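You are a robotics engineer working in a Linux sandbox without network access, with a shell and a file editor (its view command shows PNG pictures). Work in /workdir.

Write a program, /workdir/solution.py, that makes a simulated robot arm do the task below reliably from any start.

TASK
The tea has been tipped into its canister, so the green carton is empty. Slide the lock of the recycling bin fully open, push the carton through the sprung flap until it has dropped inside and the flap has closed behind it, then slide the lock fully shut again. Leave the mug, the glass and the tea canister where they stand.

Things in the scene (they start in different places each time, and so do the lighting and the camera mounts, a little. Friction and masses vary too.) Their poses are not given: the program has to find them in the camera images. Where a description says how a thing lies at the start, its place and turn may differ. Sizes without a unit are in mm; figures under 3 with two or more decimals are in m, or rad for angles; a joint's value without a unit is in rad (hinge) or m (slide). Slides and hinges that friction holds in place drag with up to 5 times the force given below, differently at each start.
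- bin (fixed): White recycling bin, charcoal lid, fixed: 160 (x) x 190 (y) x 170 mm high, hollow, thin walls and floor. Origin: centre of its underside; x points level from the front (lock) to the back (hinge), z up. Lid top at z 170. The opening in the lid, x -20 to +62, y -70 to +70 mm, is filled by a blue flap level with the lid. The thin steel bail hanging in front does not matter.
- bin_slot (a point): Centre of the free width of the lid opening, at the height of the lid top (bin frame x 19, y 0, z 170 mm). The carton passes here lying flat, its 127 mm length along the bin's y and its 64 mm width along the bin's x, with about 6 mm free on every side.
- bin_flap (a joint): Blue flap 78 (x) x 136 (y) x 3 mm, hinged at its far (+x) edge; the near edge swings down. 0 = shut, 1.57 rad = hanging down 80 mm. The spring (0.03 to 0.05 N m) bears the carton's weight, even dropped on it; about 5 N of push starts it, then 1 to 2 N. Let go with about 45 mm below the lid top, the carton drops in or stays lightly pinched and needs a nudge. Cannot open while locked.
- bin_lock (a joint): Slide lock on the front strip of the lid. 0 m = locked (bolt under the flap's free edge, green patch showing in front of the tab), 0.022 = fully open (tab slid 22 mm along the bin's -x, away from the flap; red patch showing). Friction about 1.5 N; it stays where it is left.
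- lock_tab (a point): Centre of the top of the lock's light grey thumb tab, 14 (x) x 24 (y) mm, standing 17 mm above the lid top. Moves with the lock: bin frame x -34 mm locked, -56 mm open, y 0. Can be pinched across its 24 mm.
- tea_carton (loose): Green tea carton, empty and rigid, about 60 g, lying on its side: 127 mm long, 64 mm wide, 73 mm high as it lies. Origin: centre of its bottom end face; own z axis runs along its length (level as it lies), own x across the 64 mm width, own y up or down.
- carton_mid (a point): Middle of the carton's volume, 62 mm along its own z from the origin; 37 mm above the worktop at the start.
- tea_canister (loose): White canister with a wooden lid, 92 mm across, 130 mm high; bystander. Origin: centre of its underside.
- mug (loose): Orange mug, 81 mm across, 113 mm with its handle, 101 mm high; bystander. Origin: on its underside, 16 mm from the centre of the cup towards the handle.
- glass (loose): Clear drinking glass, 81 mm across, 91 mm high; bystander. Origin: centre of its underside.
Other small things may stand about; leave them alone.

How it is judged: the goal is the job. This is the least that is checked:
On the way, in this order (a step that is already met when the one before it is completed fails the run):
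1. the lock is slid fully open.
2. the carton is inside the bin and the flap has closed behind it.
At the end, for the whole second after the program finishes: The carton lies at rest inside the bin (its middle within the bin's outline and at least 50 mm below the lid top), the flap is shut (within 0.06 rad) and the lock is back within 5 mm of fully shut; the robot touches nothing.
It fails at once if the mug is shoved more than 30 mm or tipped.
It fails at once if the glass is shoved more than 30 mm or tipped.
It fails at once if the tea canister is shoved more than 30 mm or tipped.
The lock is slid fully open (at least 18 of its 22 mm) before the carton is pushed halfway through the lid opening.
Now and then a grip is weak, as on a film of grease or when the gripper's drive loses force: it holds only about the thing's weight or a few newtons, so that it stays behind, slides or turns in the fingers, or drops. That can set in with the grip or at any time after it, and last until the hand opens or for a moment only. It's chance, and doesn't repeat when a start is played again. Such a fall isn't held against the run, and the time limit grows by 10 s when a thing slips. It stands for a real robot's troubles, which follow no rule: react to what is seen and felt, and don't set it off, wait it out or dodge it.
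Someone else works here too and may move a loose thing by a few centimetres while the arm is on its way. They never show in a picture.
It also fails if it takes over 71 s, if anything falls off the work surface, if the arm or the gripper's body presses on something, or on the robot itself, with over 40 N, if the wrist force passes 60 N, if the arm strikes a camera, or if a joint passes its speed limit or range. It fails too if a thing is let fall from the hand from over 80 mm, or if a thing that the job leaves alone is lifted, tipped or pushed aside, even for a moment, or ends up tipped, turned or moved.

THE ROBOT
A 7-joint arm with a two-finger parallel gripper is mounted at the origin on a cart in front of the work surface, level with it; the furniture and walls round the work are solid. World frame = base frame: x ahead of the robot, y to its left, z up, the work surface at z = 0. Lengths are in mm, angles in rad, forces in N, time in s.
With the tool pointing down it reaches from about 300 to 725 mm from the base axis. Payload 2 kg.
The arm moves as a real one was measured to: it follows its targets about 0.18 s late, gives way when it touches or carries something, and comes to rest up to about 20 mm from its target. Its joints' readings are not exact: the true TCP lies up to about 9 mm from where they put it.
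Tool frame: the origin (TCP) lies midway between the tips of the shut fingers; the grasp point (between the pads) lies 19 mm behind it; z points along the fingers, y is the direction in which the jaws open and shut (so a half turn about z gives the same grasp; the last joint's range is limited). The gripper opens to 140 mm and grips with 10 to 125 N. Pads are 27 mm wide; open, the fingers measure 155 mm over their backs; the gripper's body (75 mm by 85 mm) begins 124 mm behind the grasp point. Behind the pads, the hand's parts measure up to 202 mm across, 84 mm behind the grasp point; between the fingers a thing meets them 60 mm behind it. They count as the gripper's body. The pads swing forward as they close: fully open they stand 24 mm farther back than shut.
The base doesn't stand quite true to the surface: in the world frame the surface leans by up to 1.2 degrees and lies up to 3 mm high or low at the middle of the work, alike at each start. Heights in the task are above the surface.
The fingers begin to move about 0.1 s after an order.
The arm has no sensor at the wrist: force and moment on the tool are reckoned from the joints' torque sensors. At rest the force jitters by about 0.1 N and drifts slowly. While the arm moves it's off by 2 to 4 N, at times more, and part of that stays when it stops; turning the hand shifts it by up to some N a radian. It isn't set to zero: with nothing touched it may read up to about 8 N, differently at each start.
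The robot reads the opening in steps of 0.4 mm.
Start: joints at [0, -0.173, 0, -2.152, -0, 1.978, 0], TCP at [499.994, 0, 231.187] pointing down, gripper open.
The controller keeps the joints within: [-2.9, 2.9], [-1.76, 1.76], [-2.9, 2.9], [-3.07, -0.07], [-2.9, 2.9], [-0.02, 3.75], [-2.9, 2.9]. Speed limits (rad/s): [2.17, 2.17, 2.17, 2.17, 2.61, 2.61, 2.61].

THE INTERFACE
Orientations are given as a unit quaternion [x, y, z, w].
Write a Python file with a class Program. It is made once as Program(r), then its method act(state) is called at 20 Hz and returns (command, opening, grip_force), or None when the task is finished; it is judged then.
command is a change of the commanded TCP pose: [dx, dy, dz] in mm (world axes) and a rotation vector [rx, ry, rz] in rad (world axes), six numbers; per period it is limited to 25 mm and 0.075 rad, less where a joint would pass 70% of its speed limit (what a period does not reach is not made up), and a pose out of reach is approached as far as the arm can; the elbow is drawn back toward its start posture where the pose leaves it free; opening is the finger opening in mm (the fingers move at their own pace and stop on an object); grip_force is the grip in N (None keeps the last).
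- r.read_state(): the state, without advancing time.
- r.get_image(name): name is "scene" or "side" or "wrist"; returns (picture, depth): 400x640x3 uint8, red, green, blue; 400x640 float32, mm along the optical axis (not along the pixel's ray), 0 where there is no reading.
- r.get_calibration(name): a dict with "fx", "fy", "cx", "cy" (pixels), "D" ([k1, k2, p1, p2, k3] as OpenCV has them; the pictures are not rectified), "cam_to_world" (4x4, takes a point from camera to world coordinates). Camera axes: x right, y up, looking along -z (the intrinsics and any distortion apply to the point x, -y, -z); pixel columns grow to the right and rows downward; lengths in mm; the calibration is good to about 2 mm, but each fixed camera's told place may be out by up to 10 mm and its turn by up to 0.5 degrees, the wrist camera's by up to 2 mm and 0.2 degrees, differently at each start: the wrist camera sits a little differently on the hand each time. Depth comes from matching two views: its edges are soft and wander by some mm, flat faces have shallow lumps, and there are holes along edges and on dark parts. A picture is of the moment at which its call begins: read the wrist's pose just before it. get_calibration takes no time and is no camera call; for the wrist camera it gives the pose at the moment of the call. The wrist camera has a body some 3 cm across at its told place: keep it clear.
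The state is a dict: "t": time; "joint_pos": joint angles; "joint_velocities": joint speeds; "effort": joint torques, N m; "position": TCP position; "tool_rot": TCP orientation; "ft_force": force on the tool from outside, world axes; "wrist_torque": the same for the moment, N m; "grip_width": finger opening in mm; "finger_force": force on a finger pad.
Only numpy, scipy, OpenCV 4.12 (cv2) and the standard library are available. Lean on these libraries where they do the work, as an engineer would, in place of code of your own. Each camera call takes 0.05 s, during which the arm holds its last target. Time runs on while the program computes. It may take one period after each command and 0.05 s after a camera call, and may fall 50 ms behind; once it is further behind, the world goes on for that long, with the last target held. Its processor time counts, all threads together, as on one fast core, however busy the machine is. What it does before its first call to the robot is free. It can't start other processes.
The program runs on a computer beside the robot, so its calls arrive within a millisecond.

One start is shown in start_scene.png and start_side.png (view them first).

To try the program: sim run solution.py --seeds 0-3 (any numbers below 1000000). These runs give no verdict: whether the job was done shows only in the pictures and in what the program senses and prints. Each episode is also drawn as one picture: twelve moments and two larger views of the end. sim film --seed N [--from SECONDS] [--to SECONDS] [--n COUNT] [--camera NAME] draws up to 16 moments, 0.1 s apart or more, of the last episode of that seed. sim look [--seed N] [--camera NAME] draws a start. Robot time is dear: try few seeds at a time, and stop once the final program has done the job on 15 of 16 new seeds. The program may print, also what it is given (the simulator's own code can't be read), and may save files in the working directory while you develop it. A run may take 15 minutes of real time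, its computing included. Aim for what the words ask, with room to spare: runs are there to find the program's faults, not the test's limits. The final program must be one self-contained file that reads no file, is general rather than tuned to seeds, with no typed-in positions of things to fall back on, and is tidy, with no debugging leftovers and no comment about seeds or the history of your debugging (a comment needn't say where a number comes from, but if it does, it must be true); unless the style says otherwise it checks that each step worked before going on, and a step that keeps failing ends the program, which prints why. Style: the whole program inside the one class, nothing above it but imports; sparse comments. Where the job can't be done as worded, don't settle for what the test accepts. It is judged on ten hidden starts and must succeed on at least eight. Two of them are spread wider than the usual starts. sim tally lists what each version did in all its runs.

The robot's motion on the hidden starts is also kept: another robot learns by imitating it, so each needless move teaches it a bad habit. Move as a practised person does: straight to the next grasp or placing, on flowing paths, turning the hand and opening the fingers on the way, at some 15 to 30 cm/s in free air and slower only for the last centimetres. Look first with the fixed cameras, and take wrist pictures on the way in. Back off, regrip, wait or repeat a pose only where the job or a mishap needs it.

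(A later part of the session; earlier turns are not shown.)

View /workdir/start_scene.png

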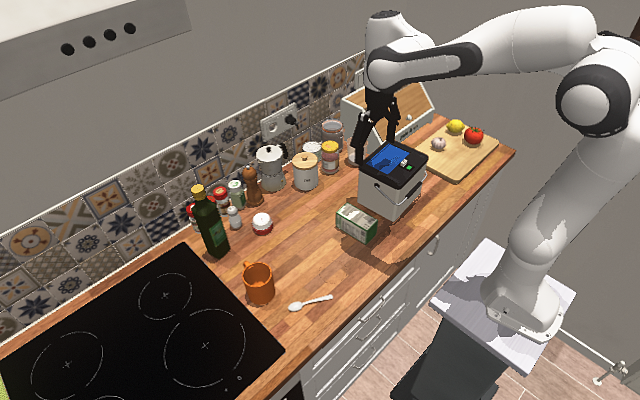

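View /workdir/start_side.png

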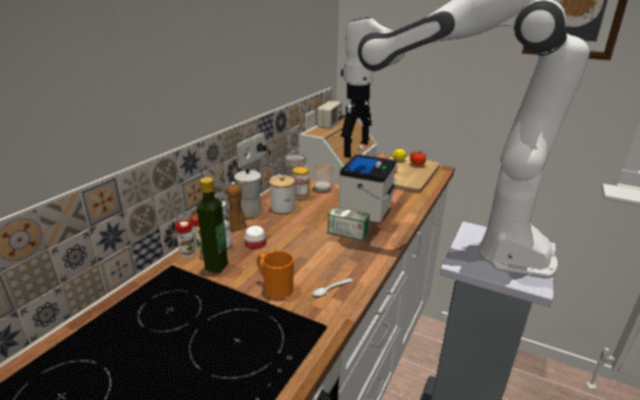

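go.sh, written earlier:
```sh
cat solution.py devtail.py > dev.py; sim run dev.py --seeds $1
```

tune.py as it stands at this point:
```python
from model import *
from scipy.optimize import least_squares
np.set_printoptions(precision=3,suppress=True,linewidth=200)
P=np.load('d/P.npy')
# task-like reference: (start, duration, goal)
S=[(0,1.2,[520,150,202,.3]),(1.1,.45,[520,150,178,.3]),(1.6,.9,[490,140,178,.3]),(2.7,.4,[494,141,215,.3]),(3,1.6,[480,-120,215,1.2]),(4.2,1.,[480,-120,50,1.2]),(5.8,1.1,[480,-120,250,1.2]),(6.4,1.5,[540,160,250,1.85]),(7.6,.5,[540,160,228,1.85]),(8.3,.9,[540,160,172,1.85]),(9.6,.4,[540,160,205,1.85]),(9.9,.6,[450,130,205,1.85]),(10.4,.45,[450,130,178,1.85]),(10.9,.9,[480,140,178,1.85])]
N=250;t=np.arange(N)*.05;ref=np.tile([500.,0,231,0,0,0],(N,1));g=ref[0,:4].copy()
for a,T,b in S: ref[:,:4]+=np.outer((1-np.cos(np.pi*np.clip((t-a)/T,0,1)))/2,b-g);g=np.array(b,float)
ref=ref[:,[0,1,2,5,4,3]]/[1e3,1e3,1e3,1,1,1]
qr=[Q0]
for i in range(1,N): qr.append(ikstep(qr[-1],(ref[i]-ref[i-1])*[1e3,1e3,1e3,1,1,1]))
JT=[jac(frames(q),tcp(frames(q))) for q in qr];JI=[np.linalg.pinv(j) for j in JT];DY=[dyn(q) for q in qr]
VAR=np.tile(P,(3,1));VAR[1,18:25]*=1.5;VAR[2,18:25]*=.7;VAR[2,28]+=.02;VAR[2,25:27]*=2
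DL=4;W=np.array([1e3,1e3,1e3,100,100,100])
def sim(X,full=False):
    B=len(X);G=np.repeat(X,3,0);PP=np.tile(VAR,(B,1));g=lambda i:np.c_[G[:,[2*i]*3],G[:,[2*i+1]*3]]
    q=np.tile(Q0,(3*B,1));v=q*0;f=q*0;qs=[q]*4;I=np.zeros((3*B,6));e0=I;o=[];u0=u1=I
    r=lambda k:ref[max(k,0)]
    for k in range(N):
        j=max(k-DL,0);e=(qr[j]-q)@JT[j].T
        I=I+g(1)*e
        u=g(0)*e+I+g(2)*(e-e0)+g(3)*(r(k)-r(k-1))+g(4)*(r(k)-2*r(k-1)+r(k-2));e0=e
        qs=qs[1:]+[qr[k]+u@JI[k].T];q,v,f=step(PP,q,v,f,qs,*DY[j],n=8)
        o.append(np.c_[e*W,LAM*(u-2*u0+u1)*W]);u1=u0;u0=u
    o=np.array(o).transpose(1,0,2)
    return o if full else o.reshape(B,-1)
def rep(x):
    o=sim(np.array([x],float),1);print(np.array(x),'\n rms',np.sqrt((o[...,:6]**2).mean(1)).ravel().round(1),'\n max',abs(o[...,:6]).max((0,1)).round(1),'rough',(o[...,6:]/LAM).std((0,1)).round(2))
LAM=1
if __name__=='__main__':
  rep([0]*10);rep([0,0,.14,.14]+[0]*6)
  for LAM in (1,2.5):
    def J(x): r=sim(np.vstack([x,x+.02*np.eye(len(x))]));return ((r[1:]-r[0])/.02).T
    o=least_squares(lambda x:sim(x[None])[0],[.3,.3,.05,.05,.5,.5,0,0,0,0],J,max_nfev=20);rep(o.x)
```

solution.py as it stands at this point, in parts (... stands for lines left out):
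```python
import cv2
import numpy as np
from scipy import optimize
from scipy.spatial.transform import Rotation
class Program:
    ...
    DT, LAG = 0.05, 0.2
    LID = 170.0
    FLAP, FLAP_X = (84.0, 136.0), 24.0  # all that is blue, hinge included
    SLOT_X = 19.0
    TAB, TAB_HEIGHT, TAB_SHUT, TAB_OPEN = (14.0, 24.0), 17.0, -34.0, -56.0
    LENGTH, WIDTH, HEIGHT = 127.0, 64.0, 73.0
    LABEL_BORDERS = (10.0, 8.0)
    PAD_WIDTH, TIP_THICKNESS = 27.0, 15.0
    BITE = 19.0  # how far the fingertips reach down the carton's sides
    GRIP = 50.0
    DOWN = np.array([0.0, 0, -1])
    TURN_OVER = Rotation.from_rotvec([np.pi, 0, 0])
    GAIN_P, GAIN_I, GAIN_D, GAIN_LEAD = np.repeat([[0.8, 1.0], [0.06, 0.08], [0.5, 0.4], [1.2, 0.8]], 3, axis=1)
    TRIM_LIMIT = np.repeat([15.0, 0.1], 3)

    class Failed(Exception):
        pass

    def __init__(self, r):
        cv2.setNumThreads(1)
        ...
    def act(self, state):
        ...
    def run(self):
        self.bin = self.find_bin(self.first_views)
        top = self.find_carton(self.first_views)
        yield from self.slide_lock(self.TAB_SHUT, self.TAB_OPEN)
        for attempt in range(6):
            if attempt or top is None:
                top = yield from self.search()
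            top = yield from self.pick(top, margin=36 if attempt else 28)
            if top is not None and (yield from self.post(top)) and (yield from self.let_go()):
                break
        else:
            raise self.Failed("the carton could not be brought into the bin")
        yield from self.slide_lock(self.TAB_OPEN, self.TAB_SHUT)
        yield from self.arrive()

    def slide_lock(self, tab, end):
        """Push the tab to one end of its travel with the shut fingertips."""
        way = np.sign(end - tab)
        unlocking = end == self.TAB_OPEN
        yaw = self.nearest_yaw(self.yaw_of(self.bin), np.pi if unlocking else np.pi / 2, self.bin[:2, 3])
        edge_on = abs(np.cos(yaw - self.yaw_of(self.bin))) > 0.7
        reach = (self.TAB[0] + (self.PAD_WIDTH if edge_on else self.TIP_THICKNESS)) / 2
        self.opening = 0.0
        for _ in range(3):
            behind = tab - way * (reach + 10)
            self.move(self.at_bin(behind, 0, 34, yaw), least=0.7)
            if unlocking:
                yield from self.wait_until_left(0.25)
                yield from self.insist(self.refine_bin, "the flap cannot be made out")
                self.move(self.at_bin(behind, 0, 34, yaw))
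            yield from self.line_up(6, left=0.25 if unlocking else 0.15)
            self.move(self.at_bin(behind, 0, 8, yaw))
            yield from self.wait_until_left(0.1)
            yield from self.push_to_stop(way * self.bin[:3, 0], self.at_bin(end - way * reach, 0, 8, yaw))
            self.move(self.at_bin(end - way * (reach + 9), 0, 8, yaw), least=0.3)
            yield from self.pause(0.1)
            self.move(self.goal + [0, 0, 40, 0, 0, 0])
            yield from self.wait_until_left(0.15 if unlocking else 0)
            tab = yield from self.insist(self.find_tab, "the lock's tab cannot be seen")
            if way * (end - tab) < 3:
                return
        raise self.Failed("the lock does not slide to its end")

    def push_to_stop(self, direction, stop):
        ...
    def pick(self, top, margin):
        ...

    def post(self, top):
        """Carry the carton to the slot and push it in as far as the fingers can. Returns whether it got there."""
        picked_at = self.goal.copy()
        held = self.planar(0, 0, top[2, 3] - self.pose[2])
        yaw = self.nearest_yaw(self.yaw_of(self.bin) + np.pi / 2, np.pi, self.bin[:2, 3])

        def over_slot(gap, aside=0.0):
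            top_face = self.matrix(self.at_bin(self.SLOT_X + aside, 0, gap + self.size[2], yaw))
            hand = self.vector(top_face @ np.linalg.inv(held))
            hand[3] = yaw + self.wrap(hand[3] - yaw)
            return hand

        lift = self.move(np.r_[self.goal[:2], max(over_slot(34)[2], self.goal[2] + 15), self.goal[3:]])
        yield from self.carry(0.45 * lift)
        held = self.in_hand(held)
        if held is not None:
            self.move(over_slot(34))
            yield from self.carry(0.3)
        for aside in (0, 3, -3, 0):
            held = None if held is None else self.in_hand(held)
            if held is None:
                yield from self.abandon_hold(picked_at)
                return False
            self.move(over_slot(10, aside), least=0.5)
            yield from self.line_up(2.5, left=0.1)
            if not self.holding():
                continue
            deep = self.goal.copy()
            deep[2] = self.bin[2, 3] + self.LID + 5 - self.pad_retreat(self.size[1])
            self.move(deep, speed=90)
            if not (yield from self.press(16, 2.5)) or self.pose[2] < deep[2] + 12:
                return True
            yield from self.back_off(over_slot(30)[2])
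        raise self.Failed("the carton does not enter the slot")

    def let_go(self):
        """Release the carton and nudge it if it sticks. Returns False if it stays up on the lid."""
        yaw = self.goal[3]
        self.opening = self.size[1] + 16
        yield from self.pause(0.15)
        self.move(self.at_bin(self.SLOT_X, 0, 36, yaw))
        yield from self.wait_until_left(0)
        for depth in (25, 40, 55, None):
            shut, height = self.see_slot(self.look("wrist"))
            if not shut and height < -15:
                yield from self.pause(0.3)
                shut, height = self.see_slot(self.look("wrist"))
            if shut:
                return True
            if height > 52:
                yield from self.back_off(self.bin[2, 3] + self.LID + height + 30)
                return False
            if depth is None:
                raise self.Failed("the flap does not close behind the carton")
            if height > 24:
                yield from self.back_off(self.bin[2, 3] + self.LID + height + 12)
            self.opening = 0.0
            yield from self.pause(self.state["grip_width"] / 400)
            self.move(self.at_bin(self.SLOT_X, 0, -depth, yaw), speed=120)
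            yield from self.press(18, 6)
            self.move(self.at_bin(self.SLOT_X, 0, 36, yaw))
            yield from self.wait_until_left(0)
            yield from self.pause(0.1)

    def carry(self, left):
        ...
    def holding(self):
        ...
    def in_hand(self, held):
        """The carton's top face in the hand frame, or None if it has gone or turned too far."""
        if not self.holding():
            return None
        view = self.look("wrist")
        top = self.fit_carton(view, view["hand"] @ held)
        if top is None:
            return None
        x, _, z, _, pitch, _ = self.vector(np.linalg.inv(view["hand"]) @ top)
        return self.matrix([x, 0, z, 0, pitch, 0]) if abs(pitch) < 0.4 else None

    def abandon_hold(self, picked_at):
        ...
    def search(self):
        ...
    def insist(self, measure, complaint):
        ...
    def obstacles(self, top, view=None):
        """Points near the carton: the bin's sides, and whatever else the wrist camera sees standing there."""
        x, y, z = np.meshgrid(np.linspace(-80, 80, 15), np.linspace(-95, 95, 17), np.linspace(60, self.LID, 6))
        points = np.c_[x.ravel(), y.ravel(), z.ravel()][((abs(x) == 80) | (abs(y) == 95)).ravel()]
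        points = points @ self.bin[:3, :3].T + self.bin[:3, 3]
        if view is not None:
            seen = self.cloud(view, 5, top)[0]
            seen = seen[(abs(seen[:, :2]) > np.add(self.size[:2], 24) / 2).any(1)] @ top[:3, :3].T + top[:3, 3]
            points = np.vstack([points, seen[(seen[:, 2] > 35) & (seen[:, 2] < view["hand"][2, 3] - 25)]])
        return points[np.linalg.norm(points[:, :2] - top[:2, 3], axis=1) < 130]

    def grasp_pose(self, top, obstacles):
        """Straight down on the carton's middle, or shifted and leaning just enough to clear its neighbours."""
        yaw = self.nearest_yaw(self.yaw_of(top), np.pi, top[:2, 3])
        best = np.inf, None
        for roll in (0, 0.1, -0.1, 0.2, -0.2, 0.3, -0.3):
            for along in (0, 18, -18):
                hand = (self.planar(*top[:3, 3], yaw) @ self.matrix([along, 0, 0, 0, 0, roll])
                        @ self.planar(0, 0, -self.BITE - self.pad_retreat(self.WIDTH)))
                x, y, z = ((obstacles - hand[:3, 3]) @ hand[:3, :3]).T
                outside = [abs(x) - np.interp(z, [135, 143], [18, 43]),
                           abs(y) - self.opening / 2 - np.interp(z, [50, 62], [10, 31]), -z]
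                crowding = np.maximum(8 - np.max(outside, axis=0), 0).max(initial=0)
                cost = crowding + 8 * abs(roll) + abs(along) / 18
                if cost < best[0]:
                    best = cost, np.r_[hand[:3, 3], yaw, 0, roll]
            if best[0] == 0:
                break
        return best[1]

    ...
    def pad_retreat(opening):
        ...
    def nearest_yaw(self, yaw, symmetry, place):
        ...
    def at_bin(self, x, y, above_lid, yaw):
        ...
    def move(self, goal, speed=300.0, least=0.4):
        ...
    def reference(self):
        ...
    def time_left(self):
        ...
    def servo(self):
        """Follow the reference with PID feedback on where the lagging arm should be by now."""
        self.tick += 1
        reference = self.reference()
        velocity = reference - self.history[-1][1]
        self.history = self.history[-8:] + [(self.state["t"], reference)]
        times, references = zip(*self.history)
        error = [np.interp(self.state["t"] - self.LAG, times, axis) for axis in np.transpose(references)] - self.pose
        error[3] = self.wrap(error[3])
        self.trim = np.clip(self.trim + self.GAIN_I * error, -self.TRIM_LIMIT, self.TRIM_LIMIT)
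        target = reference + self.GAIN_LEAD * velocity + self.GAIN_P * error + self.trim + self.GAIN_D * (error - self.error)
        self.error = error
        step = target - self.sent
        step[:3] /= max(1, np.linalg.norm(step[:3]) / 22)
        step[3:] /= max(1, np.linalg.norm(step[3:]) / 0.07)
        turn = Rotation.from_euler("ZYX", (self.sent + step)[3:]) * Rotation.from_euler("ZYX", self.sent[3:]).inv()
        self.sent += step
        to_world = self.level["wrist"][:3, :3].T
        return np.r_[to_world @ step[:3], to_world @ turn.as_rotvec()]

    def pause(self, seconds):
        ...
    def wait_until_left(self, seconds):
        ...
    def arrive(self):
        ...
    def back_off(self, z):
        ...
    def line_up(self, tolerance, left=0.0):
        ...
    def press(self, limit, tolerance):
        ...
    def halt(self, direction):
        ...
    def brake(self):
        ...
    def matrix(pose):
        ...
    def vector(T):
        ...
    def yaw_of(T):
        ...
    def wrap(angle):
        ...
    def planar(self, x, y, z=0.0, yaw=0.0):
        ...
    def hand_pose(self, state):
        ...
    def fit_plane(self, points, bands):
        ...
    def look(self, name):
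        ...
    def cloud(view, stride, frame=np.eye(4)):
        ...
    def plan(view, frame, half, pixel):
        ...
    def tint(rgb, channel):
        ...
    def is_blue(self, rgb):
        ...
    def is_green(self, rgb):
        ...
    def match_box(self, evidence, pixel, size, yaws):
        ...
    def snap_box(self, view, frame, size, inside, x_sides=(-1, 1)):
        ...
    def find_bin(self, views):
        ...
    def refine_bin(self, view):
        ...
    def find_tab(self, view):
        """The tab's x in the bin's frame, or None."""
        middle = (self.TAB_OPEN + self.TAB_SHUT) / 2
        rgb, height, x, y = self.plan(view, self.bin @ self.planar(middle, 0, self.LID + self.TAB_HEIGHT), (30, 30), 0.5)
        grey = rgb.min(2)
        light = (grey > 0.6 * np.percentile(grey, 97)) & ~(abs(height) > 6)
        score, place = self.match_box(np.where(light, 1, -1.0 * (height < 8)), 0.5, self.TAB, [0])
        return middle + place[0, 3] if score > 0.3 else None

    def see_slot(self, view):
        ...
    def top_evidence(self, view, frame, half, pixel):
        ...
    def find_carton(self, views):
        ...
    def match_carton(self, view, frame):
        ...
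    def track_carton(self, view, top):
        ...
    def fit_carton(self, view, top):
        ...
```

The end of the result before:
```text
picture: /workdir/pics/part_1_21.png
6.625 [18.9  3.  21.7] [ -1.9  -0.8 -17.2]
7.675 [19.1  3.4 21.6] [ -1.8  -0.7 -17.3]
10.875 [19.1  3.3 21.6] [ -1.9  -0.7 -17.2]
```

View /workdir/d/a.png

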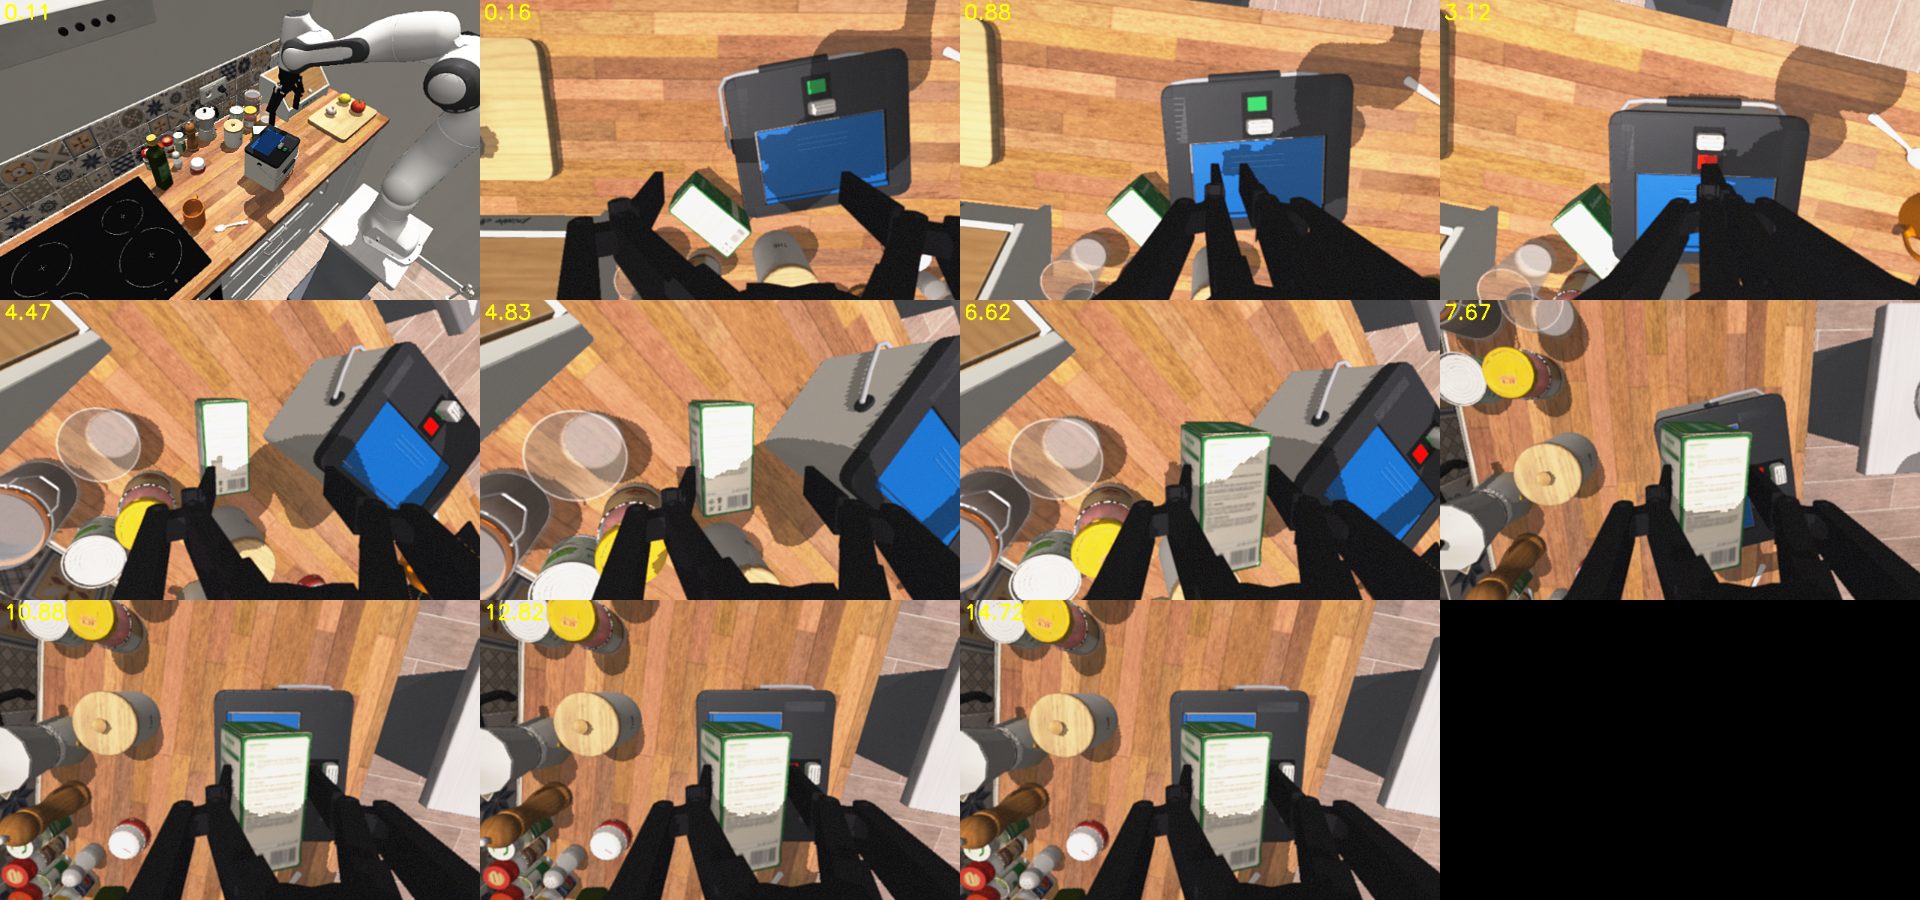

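```bash
cd /workdir; python3 - <<'E'
s=open('tune.py').read()
a=s.index("S=[");b=s.index("\nN=250")
s=s[:a]+"S=[(0,1.2,[520,90,204,.3]),(.95,.45,[520,90,178,.3]),(1.3,1.1,[490,80,178,.3]),(2.6,.55,[498,82,218,.3]),(3,1.3,[600,-60,218,1.]),(3.85,1.,[600,-60,87,1.]),(4.7,.55,[600,-60,50,1.]),(5.8,1.2,[600,-60,255,1.]),(6.45,1.2,[540,100,255,1.85]),(7.35,.5,[540,100,231,1.85]),(7.9,1.,[540,100,172,1.85]),(9.2,.5,[540,100,206,1.85]),(9.7,.85,[450,70,204,1.85]),(10.4,.45,[450,70,178,1.85]),(10.75,1.1,[480,80,178,1.85])]"+s[b:]
s=s.replace("I=I+g(1)*e","sp=np.linalg.norm((r(k)-r(k-1))[:2])*1e3;sl=1/(1+(sp/1.5)**2);I=I*(1-G[:,[10]]*(1-sl)*np.r_[1,1,1,0,0,0])+g(1)*e*np.r_[[sl]*3,1,1,1]")
s=s.replace("np.c_[e*W,","np.c_[e*W*(1 if full or sp<.3 else .35),")
a=s.index("def rep")
s=s[:a]+'''def rep(x):
    o=sim(np.array([x],float),1);print(np.array(x),'\\n rms',np.sqrt((o[...,:3]**2).mean(1)).ravel().round(1),'rough',(o[...,6:]/LAM).std((0,1)).round(2))
    for k in (104,160,170,180): print(k,o[:,k,:3].ravel().round(1))
LAM=1.5
rep([.8,1,.06,.08,.5,.4,1.2,.8,0,0,0])
def J(x): r=sim(np.vstack([x,x+.02*np.eye(len(x))]));return ((r[1:]-r[0])/.02).T
o=least_squares(lambda x:sim(x[None])[0],[.8,1,.1,.08,.5,.4,1.2,.8,0,0,.1],J,max_nfev=20);rep(o.x)
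rep([1,1,.14,.08,.6,.4,1.2,.8,0,0,.15])
'''
open('tune3.py','w').write(s)
E
OMP_NUM_THREADS=1 python3 tune3.py
```

```text
[0.8  1.   0.06 0.08 0.5  0.4  1.2  0.8  0.   0.   0.  ] 
 rms [3.4 2.1 2.1 4.9 3.  2.6 3.1 1.9 2.8] rough [0.52 0.29 0.62 0.04 0.16 0.09]
104 [ 2.6  0.4 -3.   3.7  1.6 -4.   1.8 -0.  -4.2]
160 [ 2.7  0.7  2.   1.6 -3.7  1.6  2.7  3.   1.9]
170 [ 3.   0.1 -1.5  2.4 -2.6 -1.6  1.6 -1.  -3.7]
180 [ 2.3 -0.7 -0.9  4.3 -1.  -2.1  1.6 -1.3 -2. ]
[ 0.677  0.958  0.217  0.124  0.908  0.7    1.37   1.253  1.263 -1.255  0.09 ] 
 rms [3.  2.1 1.9 4.4 2.6 2.4 2.7 1.6 2.3] rough [0.64 0.38 0.81 0.04 0.18 0.1 ]
104 [ 1.2  1.  -2.7  1.4  1.5 -3.3  1.6  0.3 -4.4]
160 [ 2.3  1.2  1.5  1.6 -1.3  0.8  2.5  3.4  2.8]
170 [ 2.3 -0.1 -1.   2.   0.  -1.   1.4 -1.2 -2.3]
180 [ 0.5 -1.  -0.5  2.7  0.4 -2.   0.4 -2.2 -1.1]
[1.   1.   0.14 0.08 0.6  0.4  1.2  0.8  0.   0.   0.15] 
 rms [3.  1.8 2.6 4.2 2.3 2.8 3.2 3.3 3.2] rough [0.74 0.65 0.91 0.04 0.18 0.1 ]
104 [ 1.9  0.7 -2.4  2.2  2.  -3.7  0.6 -2.  -4.5]
160 [ 3.5  1.6  4.3  3.3 -1.   3.5  1.6  8.5  4.1]
170 [ 3.   0.   0.1  3.2 -0.6 -1.4  1.1 -2.5 -3.5]
180 [ 1.3 -1.3 -1.9  1.4 -0.1 -1.7  0.3 -6.5 -5.5]
```

```bash
cd /workdir; python3 - <<'E'
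s=open('solution.py').read()
def rp(a,b):
    global s
    assert s.count(a)==1,a
    s=s.replace(a,b)
rp("    GAIN_P, GAIN_I, GAIN_D, GAIN_LEAD = np.repeat([[0.8, 1.0], [0.06, 0.08], [0.5, 0.4], [1.2, 0.8]], 3, axis=1)\n",
"    GAIN_P, GAIN_D, GAIN_LEAD = np.repeat([[0.7, 0.95], [0.8, 0.6], [1.3, 1.1]], 3, axis=1)\n    GAIN_I = np.array([0.2, 0.2, 0.08, 0.11, 0.11, 0.11])\n")
rp("        self.trim = np.clip(self.trim + self.GAIN_I * error, -self.TRIM_LIMIT, self.TRIM_LIMIT)\n",
"""        # The integral fades in fast travel, where it would only cause an overshoot at the end.
        calm = np.repeat([1 / (1 + velocity[:2] @ velocity[:2] / 1.5 ** 2), 1], 3)
        self.trim = np.clip(self.trim * (0.91 + 0.09 * calm) + calm * self.GAIN_I * error, -self.TRIM_LIMIT, self.TRIM_LIMIT)
""")
rp("""        x, _, z, _, pitch, _ = self.vector(np.linalg.inv(view["hand"]) @ top)
        return self.matrix([x, 0, z, 0, pitch, 0]) if abs(pitch) < 0.4 else None""",
"""        x, _, z, _, pitch, roll = self.vector(np.linalg.inv(view["hand"]) @ top)
        # The jaws square the carton and centre it where they touch it, but leave it leaning as it was gripped.
        return self.matrix([x, -0.6 * z * np.tan(roll), z, 0, pitch, roll]) if max(abs(pitch), abs(roll)) < 0.4 else None""")
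rp("held = self.planar(0, 0, top[2, 3] - self.pose[2])","held = np.linalg.inv(self.matrix(self.pose)) @ self.planar(*top[:3, 3], self.pose[3])")
rp("deep[2] = self.bin[2, 3] + self.LID + 5 - self.pad_retreat(self.size[1])",
"""lower_tip = abs(np.sin(deep[4:])) @ [self.PAD_WIDTH, self.size[1] + self.TIP_THICKNESS] / 2
            deep[2] = self.bin[2, 3] + self.LID + 5 + lower_tip - self.pad_retreat(self.size[1])""")
rp("margin=36 if attempt else 28","margin=34 if attempt else 25")
rp("np.maximum(8 - np.max","np.maximum(7 - np.max")
rp("""        self.move(self.at_bin(self.SLOT_X, 0, 36, yaw))
        yield from self.wait_until_left(0)
        for depth""","""        self.move(self.at_bin(self.SLOT_X, 0, 36, yaw), least=0.5)
        yield from self.wait_until_left(0)
        for depth""")
open('solution.py','w').write(s)
E
sh go.sh 21-22; sh go.sh 0;sh go.sh 2-3
```

```text
seed 21: ran (14.47 s, 0.28 s of it while the program computed)
  peaks (forces smoothed over 0.04 s; joint_speed as a share of its limit): {'wrist_N': 15.18, 'joint_speed': 0.64}
  printed:
    0.26 find_bin [475.6  88.8   0.   12.    0.    0. ]
    0.26 find_carton [624.6 -40.2  73.   48.    0.    0. ]
    0.92 refine_bin [501.8  88.  169.1  10.    0.    0. ]
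    0.92-1.12 line_up None err [-0.3  1.2 -2. ] [-0.3  0.6 -0.3] w 0.0
    1.47-2.72 push_to_stop None err [ 0.3 -1.8 -1.9] [-0.1 -1.2 -0.2] w -0.0
    3.22 find_tab -55.4375
    3.22 grasp_pose [619.6 -35.7  51.3   0.8   0.    0.3]
    4.57 track_carton [624.3 -42.5  70.6  48.1   0.    0. ]
    4.57 grasp_pose [619.3 -38.1  48.9   0.8   0.    0.3]
    4.92 track_carton [624.6 -40.8  70.4  49.2   0.    0. ]
    4.92 grasp_pose [619.5 -36.4  48.8   0.9   0.    0.3]
    4.92-4.92 line_up None err [ 3.9 -0.5 -6.7] [0.2 0.7 0.4] w 89.1
    4.92-5.62 press False err [-0.5  3.4  0.6] [-0.1  0.1  0.7] w 89.1
    6.67 in_hand [  0.4   3.7  20.    0.   -0.4 -17.2]
    7.67 in_hand [  0.7   3.7  19.9  -0.   -0.2 -17.4]
    7.67-8.27 line_up None err [-2.   1.  -1.2] [-0.4  0.1  0.1] w 64.4
    8.27-9.17 press False err [-2.1 -1.5 -1.3] [ 0.  -0.1  0.4] w 64.4
    9.82 see_slot [True, 0.0]
    9.82-10.62 line_up None err [ 1.6 -2.4 -2. ] [-0.1  0.3  0.4] w 0.0
    10.97-12.28 push_to_stop None err [ 0.  -0.1  1.3] [ 0.1 -0.3  0.4] w -0.0
    12.93 find_tab -33.5
    log 85240 end t 13.2
seed 22: ran (15.62 s, 0.47 s of it while the program computed)
  peaks (forces smoothed over 0.04 s; joint_speed as a share of its limit): {'wrist_N': 15.48, 'joint_speed': 0.51}
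  printed:
    0.46 find_bin [ 491.6 -168.1    0.    15.     0.     0. ]
    0.46 find_carton [453.3   7.1  73.   30.    0.    0. ]
    1.48 refine_bin [ 521.  -168.2  166.8    7.6    0.     0. ]
    1.48-1.68 line_up None err [-3.4  0.3  1.1] [-0.6 -0.2  0.3] w 0.0
    2.02-3.38 push_to_stop None err [ 0.4 -2.9 -1.6] [-0.  -1.2 -0.4] w -0.0
    3.88 find_tab -56.2
    3.88 grasp_pose [453.3   7.1  50.3   0.5   0.    0. ]
    5.17 track_carton [452.8   9.   72.6  29.7   0.    0. ]
    5.17 grasp_pose [437.2   0.1  50.    0.5   0.    0. ]
    5.47 track_carton [453.   10.9  72.8  29.9   0.    0. ]
    5.47 grasp_pose [437.4   1.9  50.1   0.5   0.    0. ]
    5.47-5.47 line_up None err [-3.4 -1.2 -1.9] [0.1 0.4 0.4] w 89.1
    5.47-6.17 press False err [-2.3  0.4  0.3] [0.  0.1 0.4] w 89.1
    7.17 in_hand [19.3  0.1 25.8  0.  -1.2 -0.3]
    8.72 in_hand [19.3  0.1 25.8  0.  -1.1 -0.3]
    8.72-9.38 line_up None err [-0.7 -1.   1.2] [-0.2  0.3  0.7] w 61.9
    9.38-10.32 press False err [-3.   0.3 -2.3] [-0.   0.   0.5] w 61.9
    11.03 see_slot [True, 0.0]
    11.03-11.78 line_up None err [ 5.1 -1.5 -1.6] [-0.3 -0.7  0.2] w 0.0
    12.12-13.43 push_to_stop None err [-0.2  1.8 -0.5] [ 0.4 -0.   0.6] w -0.0
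    14.07 find_tab -35.5
    log 51242 end t 14.3
seed 21 drawn, picture: /workdir/pics/film_31_21.png
seed 22 drawn, picture: /workdir/pics/film_31_22.png
2 run
seed 0: ran (16.32 s, 0.07 s of it while the program computed)
  peaks (forces smoothed over 0.04 s; joint_speed as a share of its limit): {'wrist_N': 10.21, 'joint_speed': 0.54}
  printed:
    0.10 find_bin [542.5 295.5   0.    0.    0.    0. ]
    0.10 find_carton [533.7 -62.3  73.  -24.    0.    0. ]
    1.52 refine_bin [580.2 290.8 174.9  -0.4   0.    0. ]
    1.52-1.72 line_up None err [-4.3  1.8 -2.4] [ 0.1 -0.2  0.5] w 0.0
    2.07-3.32 push_to_stop None err [ 0.   0.2 -2.5] [ 0.2 -0.7 -0.2] w -0.0
    3.82 find_tab -55.75
    3.82 grasp_pose [533.7 -62.3  50.3  -0.4   0.    0. ]
    5.67 track_carton [533.7 -62.3  71.  -25.    0.    0. ]
    5.67 grasp_pose [533.7 -62.3  48.3  -0.4   0.    0. ]
    5.97 track_carton [534.  -60.2  70.7 -24.5   0.    0. ]
    5.97 grasp_pose [534.  -60.2  48.1  -0.4   0.    0. ]
    5.97-5.97 line_up None err [-2.5 -2.2 -3.5] [ 0.1  0.2 -0.4] w 89.1
    5.97-6.62 press False err [-1.8 -0.1 -0.5] [ 0.1  0.2 -0.2] w 89.1
    7.62 in_hand [-1.7 -0.1 23.8  0.  -0.5  0.4]
    9.37 in_hand [-1.7 -0.1 23.8  0.  -0.5  0.5]
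    9.37-10.12 line_up None err [ 1.4 -2.  -0.9] [-0.  -0.1 -0.8] w 61.9
    10.12-11.17 press False err [-2.8 -3.1 -2. ] [ 0.  -0.4 -0.2] w 61.9
    11.82 see_slot [True, 0.0]
    11.82-12.62 line_up None err [3.6 3.3 1.2] [ 0.1 -0.3 -0.1] w 0.0
    12.97-14.12 push_to_stop None err [-0.  -2.8 -0.1] [-0.5  0.1 -0.2] w -0.0
    14.77 find_tab -34.25
    log 32063 end t 15.0
seed 0 drawn, picture: /workdir/pics/film_32_0.png
1 run
seed 2: ran (16.62 s, 0.42 s of it while the program computed)
  peaks (forces smoothed over 0.04 s; joint_speed as a share of its limit): {'wrist_N': 13.19, 'joint_speed': 0.34}; upsets: ['tea_carton was moved 19 mm at 5.7 s']
  printed:
    0.40 find_bin [485.9 201.2   0.  -15.    0.    0. ]
    0.40 find_carton [ 465.7 -109.3   73.   -90.     0.     0. ]
    1.52 refine_bin [520.3 175.1 171.5 -16.8   0.    0. ]
    1.52-1.92 line_up None err [-5.5 -2.1 -2.2] [ 0.1  0.  -0.1] w 0.0
    2.27-3.62 push_to_stop None err [ 0.8  2.7 -1. ] [ 0.2 -1.1  0.2] w 0.0
    4.12 find_tab -55.5
    4.12 grasp_pose [ 465.7 -109.3   50.3   -1.6    0.     0. ]
    5.87 track_carton [ 480.9 -120.9   70.5  -87.9    0.     0. ]
    5.87 grasp_pose [ 481.6 -138.9   47.8   -1.5    0.     0. ]
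    6.17 track_carton [ 481.6 -119.3   70.2  -88.     0.     0. ]
    6.17 grasp_pose [ 481.6 -119.3   47.6   -1.5    0.     0. ]
    6.17-6.82 line_up None err [-2.4 -1.7 -3.2] [ 0.8 -0.2 -0.3] w 89.1
    6.82 track_carton [ 482.  -117.7   70.   -87.8    0.     0. ]
    6.82 grasp_pose [ 482.  -117.7   47.3   -1.5    0.     0. ]
    6.82-6.82 line_up None err [-2.4 -1.7 -3.2] [ 0.8 -0.2 -0.3] w 89.1
    6.82-7.47 press False err [0.1 0.4 1.3] [-0.1 -0.1 -0.1] w 89.1
    8.52 in_hand [-1.8 -0.2 26.3  0.  -0.2  0.6]
    9.87 in_hand [-1.7 -0.1 26.3  0.  -0.2  0.2]
    9.87-10.52 line_up None err [-1.4 -0.7  0.9] [ 0.1 -0.1 -1. ] w 61.9
    10.52-11.47 press False err [-2.5 -0.6 -2.9] [-0.  -0.1 -0.5] w 61.9
    12.12 see_slot [True, 0.0]
    12.12-12.87 line_up None err [ 3.9  1.8 -0.9] [ 0.2 -0.9 -0.1] w 0.0
    13.22-14.42 push_to_stop None err [-0.8 -2.8 -0.8] [-0.5  0.1 -0.4] w -0.0
    15.07 find_tab -34.642857142857146
    log 2848 end t 15.3
seed 3: ran (15.03 s, 0.38 s of it while the program computed)
  peaks (forces smoothed over 0.04 s; joint_speed as a share of its limit): {'wrist_N': 16.1, 'joint_speed': 0.33}; upsets: ['tea_carton was moved 25 mm at 1.2 s']
  printed:
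    0.38 find_bin [528.6 -20.3   0.    3.    0.    0. ]
    0.38 find_carton [470.5 179.7  73.   78.    0.    0. ]
    0.93 refine_bin [554.5 -30.3 167.8   2.6   0.    0. ]
    0.93-1.13 line_up None err [-1.9  2.   0.1] [-0.4  0.2  0.3] w 5.0
    1.48-2.83 push_to_stop None err [-0.   1.1 -1.7] [-0.  -1.3 -0. ] w -0.0
    3.33 find_tab -56.35714285714286
    3.33 grasp_pose [470.5 179.7  50.3   1.4   0.    0. ]
    5.08 track_carton [459.2 206.3  75.8  76.4   0.    0. ]
    5.08 grasp_pose [459.2 206.3  53.1   1.3   0.    0. ]
    5.33 track_carton [458.5 207.8  75.9  76.4   0.    0. ]
    5.33 grasp_pose [458.5 207.8  53.2   1.3   0.    0. ]
    5.33-5.33 line_up None err [-3.5 -1.8 -2.3] [-0.4  0.3  0.9] w 89.1
    5.33-5.98 press False err [-2.9  1.  -1.5] [ 0.5 -0.1  0.5] w 89.1
    6.98 in_hand [ 4.   0.3 25.5  0.  -0.7 -1. ]
    8.18 in_hand [ 3.9  0.2 25.4  0.  -0.6 -0.7]
    8.18-8.83 line_up None err [-1.8 -0.1  1.1] [-0.1  0.3  0.9] w 61.9
    8.83-9.78 press False err [-2.8  0.1 -2. ] [0.1 0.2 0.5] w 61.9
    10.43 see_slot [True, 0.0]
    10.43-11.18 line_up None err [ 3.3  1.5 -0.2] [-0.2 -0.9  0.8] w 0.0
    11.53-12.83 push_to_stop None err [-0.   0.6 -0.3] [0.4 0.2 0.5] w -0.0
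    13.48 find_tab -34.0
    log 10731 end t 13.7
seed 2 drawn, picture: /workdir/pics/film_34_2.png
seed 3 drawn, picture: /workdir/pics/film_34_3.png
2 run
```

```bash
cd /workdir; sim film --seed 21 --from 4.6 --to 10.6 --n 16 --camera scene; cat > t6.py <<'E'
import pickle,glob,os,sys,numpy as np
from solution import Program
np.set_printoptions(precision=1,suppress=True,linewidth=200)
for f in sorted(glob.glob('d/r???*.pkl'),key=os.path.getmtime)[-int(sys.argv[1]):]:
    d=pickle.load(open(f,'rb'));p=Program.__new__(Program);p.size=(127,64,73);p.bin=d['bin']
    vs=[v for v in d['views'] if 'hand' in v]
    if p.refine_bin(vs[-2]) is None: print(f,'no flap');continue
    e=p.vector(np.linalg.inv(d['bin'])@p.bin)
    for v in vs[-3::-1]:
        T=p.fit_carton(v,v['hand']@p.planar(0,0,23))
        if T is not None: break
    x,_,z,_,pi,ro=p.vector(np.linalg.inv(v['hand'])@T);H=p.matrix([x,-.6*z*np.tan(ro),z,0,pi,ro]);m=[]
    for l in d['log']:
        if v['t']<l['st']['t']<vs[-2]['t'] and l['st']['finger_force']>20:
            C=(np.linalg.inv(p.bin)@p.matrix(l['pose'])@H@np.array([[a,b,-72,1] for a in(-63.5,63.5) for b in(-32,32)]).T)
            if C[2].min()<172: m.append([C[0].min()+20,58-C[0].max(),C[1].min()+70,70-C[1].max(),C[2].min()-170])
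    m=np.array(m);print(f,'bin again',e[:3],'%.1f'%np.degrees(e[3]),'margins at entry',m[0,:4],'min',m.min(0))
E
python3 t6.py 5
```

```text
picture: /workdir/pics/part_2_21.png
d/r85240.pkl bin again [ 0.9 -0.7  0.5] 0.2 margins at entry [5.6 8.2 8.3 4.7] min [  2.6   7.9   5.8   4.7 -41.5]
d/r51242.pkl bin again [-1.2  0.9 -0.7] 0.1 margins at entry [8.6 4.9 4.6 8.1] min [  3.9   4.8   4.6   5.9 -47. ]
d/r32063.pkl bin again [-0.4 -1.3  0.6] 0.2 margins at entry [9.6 4.1 7.7 5.2] min [  3.1   3.5   4.1   5.1 -46.4]
d/r10731.pkl bin again [ 0.7  1.3 -0.7] 0.4 margins at entry [6.8 6.4 3.9 8.7] min [  1.7   6.4   3.9   7.5 -46.3]
d/r2848.pkl bin again [-0.4 -3.3  0.2] 0.3 margins at entry [ 7.2  6.1 10.5  2.1] min [  2.9   5.7   8.    1.9 -47.2]
```

View /workdir/pics/part_2_21.png

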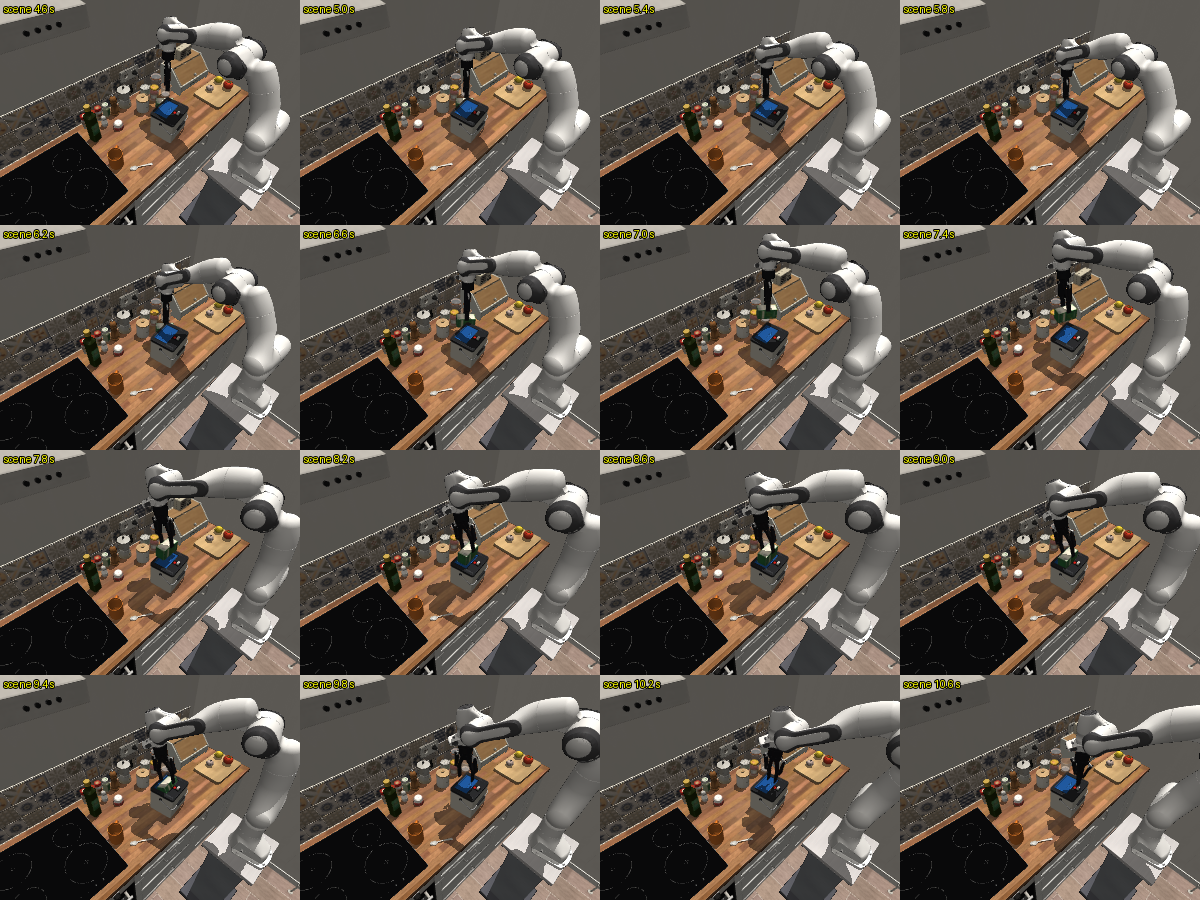

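```bash
cd /workdir; cat > t7.py <<'E'
import pickle,glob,os,sys,numpy as np
from solution import Program
np.set_printoptions(precision=1,suppress=True,linewidth=200)
for f in sorted(glob.glob('d/r???*.pkl'),key=os.path.getmtime)[-int(sys.argv[1]):]:
    d=pickle.load(open(f,'rb'));p=Program.__new__(Program);p.size=(127,64,73);p.bin=d['bin']
    vs=[v for v in d['views'] if 'hand' in v];p.refine_bin(vs[-2]);B=p.bin;o=[]
    for v in vs[1:3]+vs[-1:]:
        p.bin=B;ok=p.refine_bin(v);e=p.vector(np.linalg.inv(B)@p.bin);o.append(None if ok is None else np.r_[e[:3],np.degrees(e[3])])
    print(f,*o)
E
python3 t7.py 5
python3 - <<'E'
s=open('solution.py').read()
def rp(a,b):
    global s
    assert s.count(a)==1,a
    s=s.replace(a,b)
rp("""            seen = self.cloud(view, 5, top)[0]
""","""            smeared = cv2.morphologyEx(view["depth"], cv2.MORPH_GRADIENT, np.ones((5, 5), np.uint8)) > 15
            seen = self.cloud(dict(view, depth=view["depth"] * ~smeared), 5, top)[0]
""")
rp("def over_slot(gap, aside=0.0):","def over_slot(gap, aside=(0, 0)):")
rp("self.at_bin(self.SLOT_X + aside, 0, gap","self.at_bin(self.SLOT_X + aside[0], aside[1], gap")
rp("for aside in (0, 3, -3, 0):","for aside in ((0, 0), (2, 4), (2, -4), (-3, 4), (-3, -4), (5, 0)):")
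rp("""        for _ in range(3):
            behind""","""        for _ in range(3):
            behind""")
rp('''        middle = (self.TAB_OPEN + self.TAB_SHUT) / 2
        rgb, height, x, y =''','''        self.refine_bin(view)
        middle = (self.TAB_OPEN + self.TAB_SHUT) / 2
        rgb, height, _, _ =''')
open('solution.py','w').write(s)
E
sh go.sh 4-11 | grep -v -e grasp_pose -e line_up -e find_bin -e drawn -e refine_bin; python3 t6.py 8
```

```text
d/r85240.pkl [-0.8  0.7 -0.5 -0.3] [-1.   1.7 -0.1  0. ] [-1.   0.1 -0.1  0. ]
d/r51242.pkl [ 1.1 -0.9  0.7 -0.1] [ 0.9 -0.1 -0.2  0.1] [-0.9 -0.5 -0.7 -0.1]
d/r32063.pkl [ 0.3  1.  -0.5 -0.3] [0.5 2.5 0.1 0. ] [-0.3 -0.8  0.5 -0. ]
d/r10731.pkl [-0.7 -1.2  0.7 -0.4] [-1.   0.2  0.1  0.2] [-0.8 -0.9  0.1 -0.2]
d/r2848.pkl [ 0.4  3.3 -0.2 -0.3] [ 0.6  3.4  0.4 -0.1] [-0.1 -0.5  1.2 -0.2]
seed 4: ran (15.37 s, 0.32 s of it while the program computed)
  peaks (forces smoothed over 0.04 s; joint_speed as a share of its limit): {'wrist_N': 9.46, 'joint_speed': 0.51}
  printed:
    0.32 find_carton [ 479.  -190.1   73.    42.     0.     0. ]
    1.72-2.87 push_to_stop None err [ 0.9  2.9 -1.2] [ 0.1 -0.7  0.1] w 0.0
    3.37 find_tab -55.785714285714285
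    5.12 track_carton [ 478.6 -192.4   68.4   43.9    0.     0. ]
    5.42 track_carton [ 478.5 -190.2   68.    44.8    0.     0. ]
    5.42-6.07 press False err [-1.6 -0.1 -1.2] [-0.1  0.6  0.2] w 89.1
    7.07 in_hand [ 2.2  0.  23.6  0.  -0.2 -0.2]
    8.57 in_hand [ 2.3 -0.  23.5 -0.  -0.1  0.1]
    9.22-10.22 press False err [-2.1 -0.4 -2.7] [-0.1  0.1  0.4] w 61.9
    10.87 see_slot [True, 0.0]
    11.97-13.17 push_to_stop None err [-0.2 -0.8 -1.6] [-0.5 -0.1  0.3] w -0.0
    13.82 find_tab -34.0
    log 68664 end t 14.1
seed 5: ran (15.54 s, 0.34 s of it while the program computed)
  peaks (forces smoothed over 0.04 s; joint_speed as a share of its limit): {'wrist_N': 8.95, 'joint_speed': 0.33}
  printed:
    0.29 find_carton [ 444.6 -101.    73.    18.     0.     0. ]
    1.84-2.94 push_to_stop None err [-0.3  0.9 -1.4] [ 0.2 -0.5 -0.1] w -0.0
    3.44 find_tab -55.5
    4.94 track_carton [ 444.9 -101.7   70.8   18.1    0.     0. ]
    5.24 track_carton [ 445.3 -100.    70.9   18.3    0.     0. ]
    5.24-5.94 press False err [-1.3  0.9  0.5] [ 0.   0.4 -0.1] w 89.1
    6.99 in_hand [ 1.3  0.  23.9  0.  -0.9 -0.1]
    8.79 in_hand [ 1.4 -0.  23.9  0.  -1.   0.1]
    9.44-10.44 press False err [-3.  -1.3 -2.4] [ 0.1 -0.   0.5] w 61.9
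    11.09 see_slot [True, 0.0]
    12.19-13.34 push_to_stop None err [ 0.2 -0.6 -1.7] [-0.1 -0.1 -0.1] w -0.0
    13.99 find_tab -33.25
    log 37596 end t 14.2
seed 6: ran (15.03 s, 0.33 s of it while the program computed)
  peaks (forces smoothed over 0.04 s; joint_speed as a share of its limit): {'wrist_N': 17.6, 'joint_speed': 0.34}
  printed:
    0.30 find_carton [541.7 240.4  73.   -6.    0.    0. ]
    1.38-2.73 push_to_stop None err [ 0.  -0.2 -2.2] [ 0.  -1.3 -0.2] w 0.0
    3.23 find_tab -55.5
    4.88 track_carton [544.7 223.9  76.9  -7.5   0.    0. ]
    5.18 track_carton [544.3 226.2  77.   -7.3   0.    0. ]
    5.18-5.83 press False err [-3.8  2.7 -2.1] [ 0.1  0.7 -0.1] w 89.1
    6.83 in_hand [-3.5 -0.2 24.6  0.  -1.1  0.7]
    8.23 in_hand [-3.5 -0.2 24.6 -0.  -1.2  0.7]
    8.68-9.63 press False err [-2.4 -0.9 -2.9] [-0.2 -0.  -0.3] w 61.9
    10.28 see_slot [True, 0.0]
    11.48-12.78 push_to_stop None err [ 0.  -0.2 -0.8] [ 0.4 -0.1 -0.7] w -0.0
    13.43 find_tab -32.9375
    log 25242 end t 13.7
seed 7: ran (14.97 s, 0.42 s of it while the program computed)
  peaks (forces smoothed over 0.04 s; joint_speed as a share of its limit): {'wrist_N': 14.82, 'joint_speed': 0.51}
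  printed:
    0.41 find_carton [551.6 185.2  73.   24.    0.    0. ]
    1.52-2.88 push_to_stop None err [ 0.   0.2 -0.9] [ 0.3 -1.2  0.2] w 0.0
    3.38 find_tab -56.0
    4.83 track_carton [571.6 169.9  75.8  27.6   0.    0. ]
    5.08 track_carton [571.4 171.8  75.7  28.    0.    0. ]
    5.08-5.72 press False err [-0.9  0.2 -3.2] [-0.2  0.6  0.3] w 89.1
    6.72 in_hand [-1.8 -0.1 24.7  0.  -1.4  0.2]
    7.97 in_hand [-1.8 -0.  24.7 -0.  -1.4  0.2]
    8.82-9.78 press False err [-1.9 -0.4 -2.8] [-0.  -0.   0.3] w 61.9
    10.43 see_slot [True, 0.0]
    11.53-12.78 push_to_stop None err [-0.  -0.1 -0.6] [-0.2  0.1  0.3] w -0.0
    13.43 find_tab -33.0
    log 33438 end t 13.7
seed 8: ran (16.52 s, 0.28 s of it while the program computed)
  peaks (forces smoothed over 0.04 s; joint_speed as a share of its limit): {'wrist_N': 9.09, 'joint_speed': 0.52}; upsets: ['tea_carton was moved 16 mm at 5.6 s']
  printed:
    0.23 find_carton [ 435.5 -193.1   73.    66.     0.     0. ]
    2.07-3.22 push_to_stop None err [ 0.2  2.1 -1.1] [ 0.2 -0.7 -0.2] w -0.0
    3.72 find_tab -55.58333333333333
    5.82 track_carton [ 440.7 -187.8   69.3   63.8    0.     0. ]
    6.12 track_carton [ 441.3 -185.7   68.8   64.     0.     0. ]
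    6.12-6.82 press False err [-1.4  0.1 -0.3] [0.  0.3 0.3] w 89.1
    7.82 in_hand [ 4.1  0.  23.8  0.  -1.1 -0. ]
    9.77 in_hand [ 4.1 -0.  23.7 -0.  -0.9  0.2]
    10.47-11.47 press False err [-2.6 -0.9 -3. ] [-0.   0.2  0.4] w 61.9
    12.12 see_slot [True, 0.0]
    13.22-14.32 push_to_stop None err [-0.  -0.5 -1.6] [-0.6 -0.4  0.1] w -0.0
    14.97 find_tab -33.75
    log 31006 end t 15.2
seed 9: ran (15.77 s, 0.47 s of it while the program computed)
  peaks (forces smoothed over 0.04 s; joint_speed as a share of its limit): {'wrist_N': 14.16, 'joint_speed': 0.44}; upsets: ['tea_carton was moved 22 mm at 5.2 s']
  printed:
    0.40 find_carton [578.  -54.5  73.  -66.    0.    0. ]
    2.25-3.60 push_to_stop None err [ 0.4  2.5 -0.8] [ 0.1 -1.3  0.2] w -0.0
    4.10 find_tab -56.0
    5.72 track_carton [562.  -61.6  71.2 -68.4   0.    0. ]
    6.02 track_carton [561.8 -59.7  71.1 -68.1   0.    0. ]
    6.02-6.67 press False err [-2.1  2.2 -0. ] [ 0.2  0.1 -0.4] w 89.1
    7.72 in_hand [-2.8 -0.2 25.  -0.   0.6  0.6]
    8.92 in_hand [-2.9 -0.1 24.9  0.   0.5  0.6]
    9.57-10.57 press False err [-2.4 -1.1 -2.8] [-0.  -0.2 -0.4] w 61.9
    11.22 see_slot [True, 0.0]
    12.32-13.57 push_to_stop None err [-0.5 -2.7 -0.5] [-0.5  0.2 -0.5] w -0.0
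    14.22 find_tab -33.875
    log 43984 end t 14.5
seed 10: ran (15.19 s, 0.09 s of it while the program computed)
  peaks (forces smoothed over 0.04 s; joint_speed as a share of its limit): {'wrist_N': 9.01, 'joint_speed': 0.41}
  printed:
    0.10 find_carton [ 587.  -114.5   73.   -66.     0.     0. ]
    1.79-2.94 push_to_stop None err [ 0.4  2.1 -0.9] [ 0.3 -0.6 -0.1] w 0.0
    3.44 find_tab -56.0
    5.04 track_carton [ 593.5 -138.1   69.7  -70.7    0.     0. ]
    5.34 track_carton [ 594.1 -136.5   69.4  -70.6    0.     0. ]
    5.34-5.99 press False err [-0.1  3.  -3.4] [ 0.3  0.2 -0.6] w 89.1
    6.99 in_hand [-3.6  0.  23.8 -0.   0.6 -0. ]
    8.34 in_hand [-3.7  0.1 23.8  0.   0.7 -0.3]
    9.09-10.09 press False err [-1.8 -0.2 -3.8] [ 0.  -0.1 -0.3] w 61.9
    10.74 see_slot [True, 0.0]
    11.84-12.99 push_to_stop None err [-0.2 -1.  -1.9] [-0.5  0.3 -0.3] w -0.0
    13.64 find_tab -33.9
    log 64243 end t 13.9
seed 11: ran (14.69 s, 0.19 s of it while the program computed)
  peaks (forces smoothed over 0.04 s; joint_speed as a share of its limit): {'wrist_N': 11.37, 'joint_speed': 0.4}
  printed:
    0.20 find_carton [489.2  44.5  73.   78.    0.    0. ]
    1.74-2.94 push_to_stop None err [ 0.4 -1.9 -2. ] [-0.  -0.8 -0.1] w 0.0
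    3.44 find_tab -55.25
    5.04 track_carton [501.7  41.1  73.2  76.6   0.    0. ]
    5.29 track_carton [501.8  42.5  73.5  76.6   0.    0. ]
    5.29-5.94 press False err [-0.9 -0.3 -3.4] [ 0.3 -0.2  0.6] w 89.1
    6.94 in_hand [ 2.5  0.1 24.9  0.   0.  -0.3]
    7.99 in_hand [ 2.6  0.  24.9 -0.   0.1 -0. ]
    8.64-9.59 press False err [-3.2 -0.5 -3. ] [ 0.  -0.   0.6] w 61.9
    10.24 see_slot [True, 0.0]
    11.34-12.49 push_to_stop None err [-0.3  1.5 -1. ] [0.5 0.1 0.4] w -0.0
    13.14 find_tab -33.142857142857146
    log 51439 end t 13.4
8 run
d/r25242.pkl bin again [1.7 1.4 0.5] -0.1 margins at entry [4.1 9.2 6.7 6. ] min [  2.2   7.8   6.4   4.9 -46.8]
d/r68664.pkl bin again [ 0.2  0.2 -1. ] 0.4 margins at entry [6.2 7.3 8.1 4.6] min [  1.8   7.3   6.1   4.6 -48.1]
d/r37596.pkl bin again [ 0.7  0.9 -0. ] 0.3 margins at entry [7.4 6.6 7.7 5.2] min [  1.2   5.9   7.3   5.  -48.4]
d/r33438.pkl bin again [ 0.5  0.7 -0.1] -0.1 margins at entry [7.9 5.5 6.3 6.4] min [  3.4   4.6   4.7   6.3 -47. ]
d/r64243.pkl bin again [ 0.8  0.7 -0.7] 0.4 margins at entry [8.8 4.2 6.9 5.5] min [  4.2   3.9   5.8   5.  -48.3]
d/r31006.pkl bin again [-0.1  0.6 -0.6] 0.5 margins at entry [7.8 5.7 6.4 6.4] min [  2.6   5.3   4.2   6.3 -48.3]
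d/r43984.pkl bin again [ 0.5  0.4 -1. ] 0.5 margins at entry [5.8 7.6 9.  3.7] min [  0.7   7.2   6.3   3.5 -47.6]
d/r51439.pkl bin again [0.4 1.  1. ] 0.1 margins at entry [10.7  3.   3.4  9.5] min [  6.1   2.6   3.4   8.2 -48.1]
```

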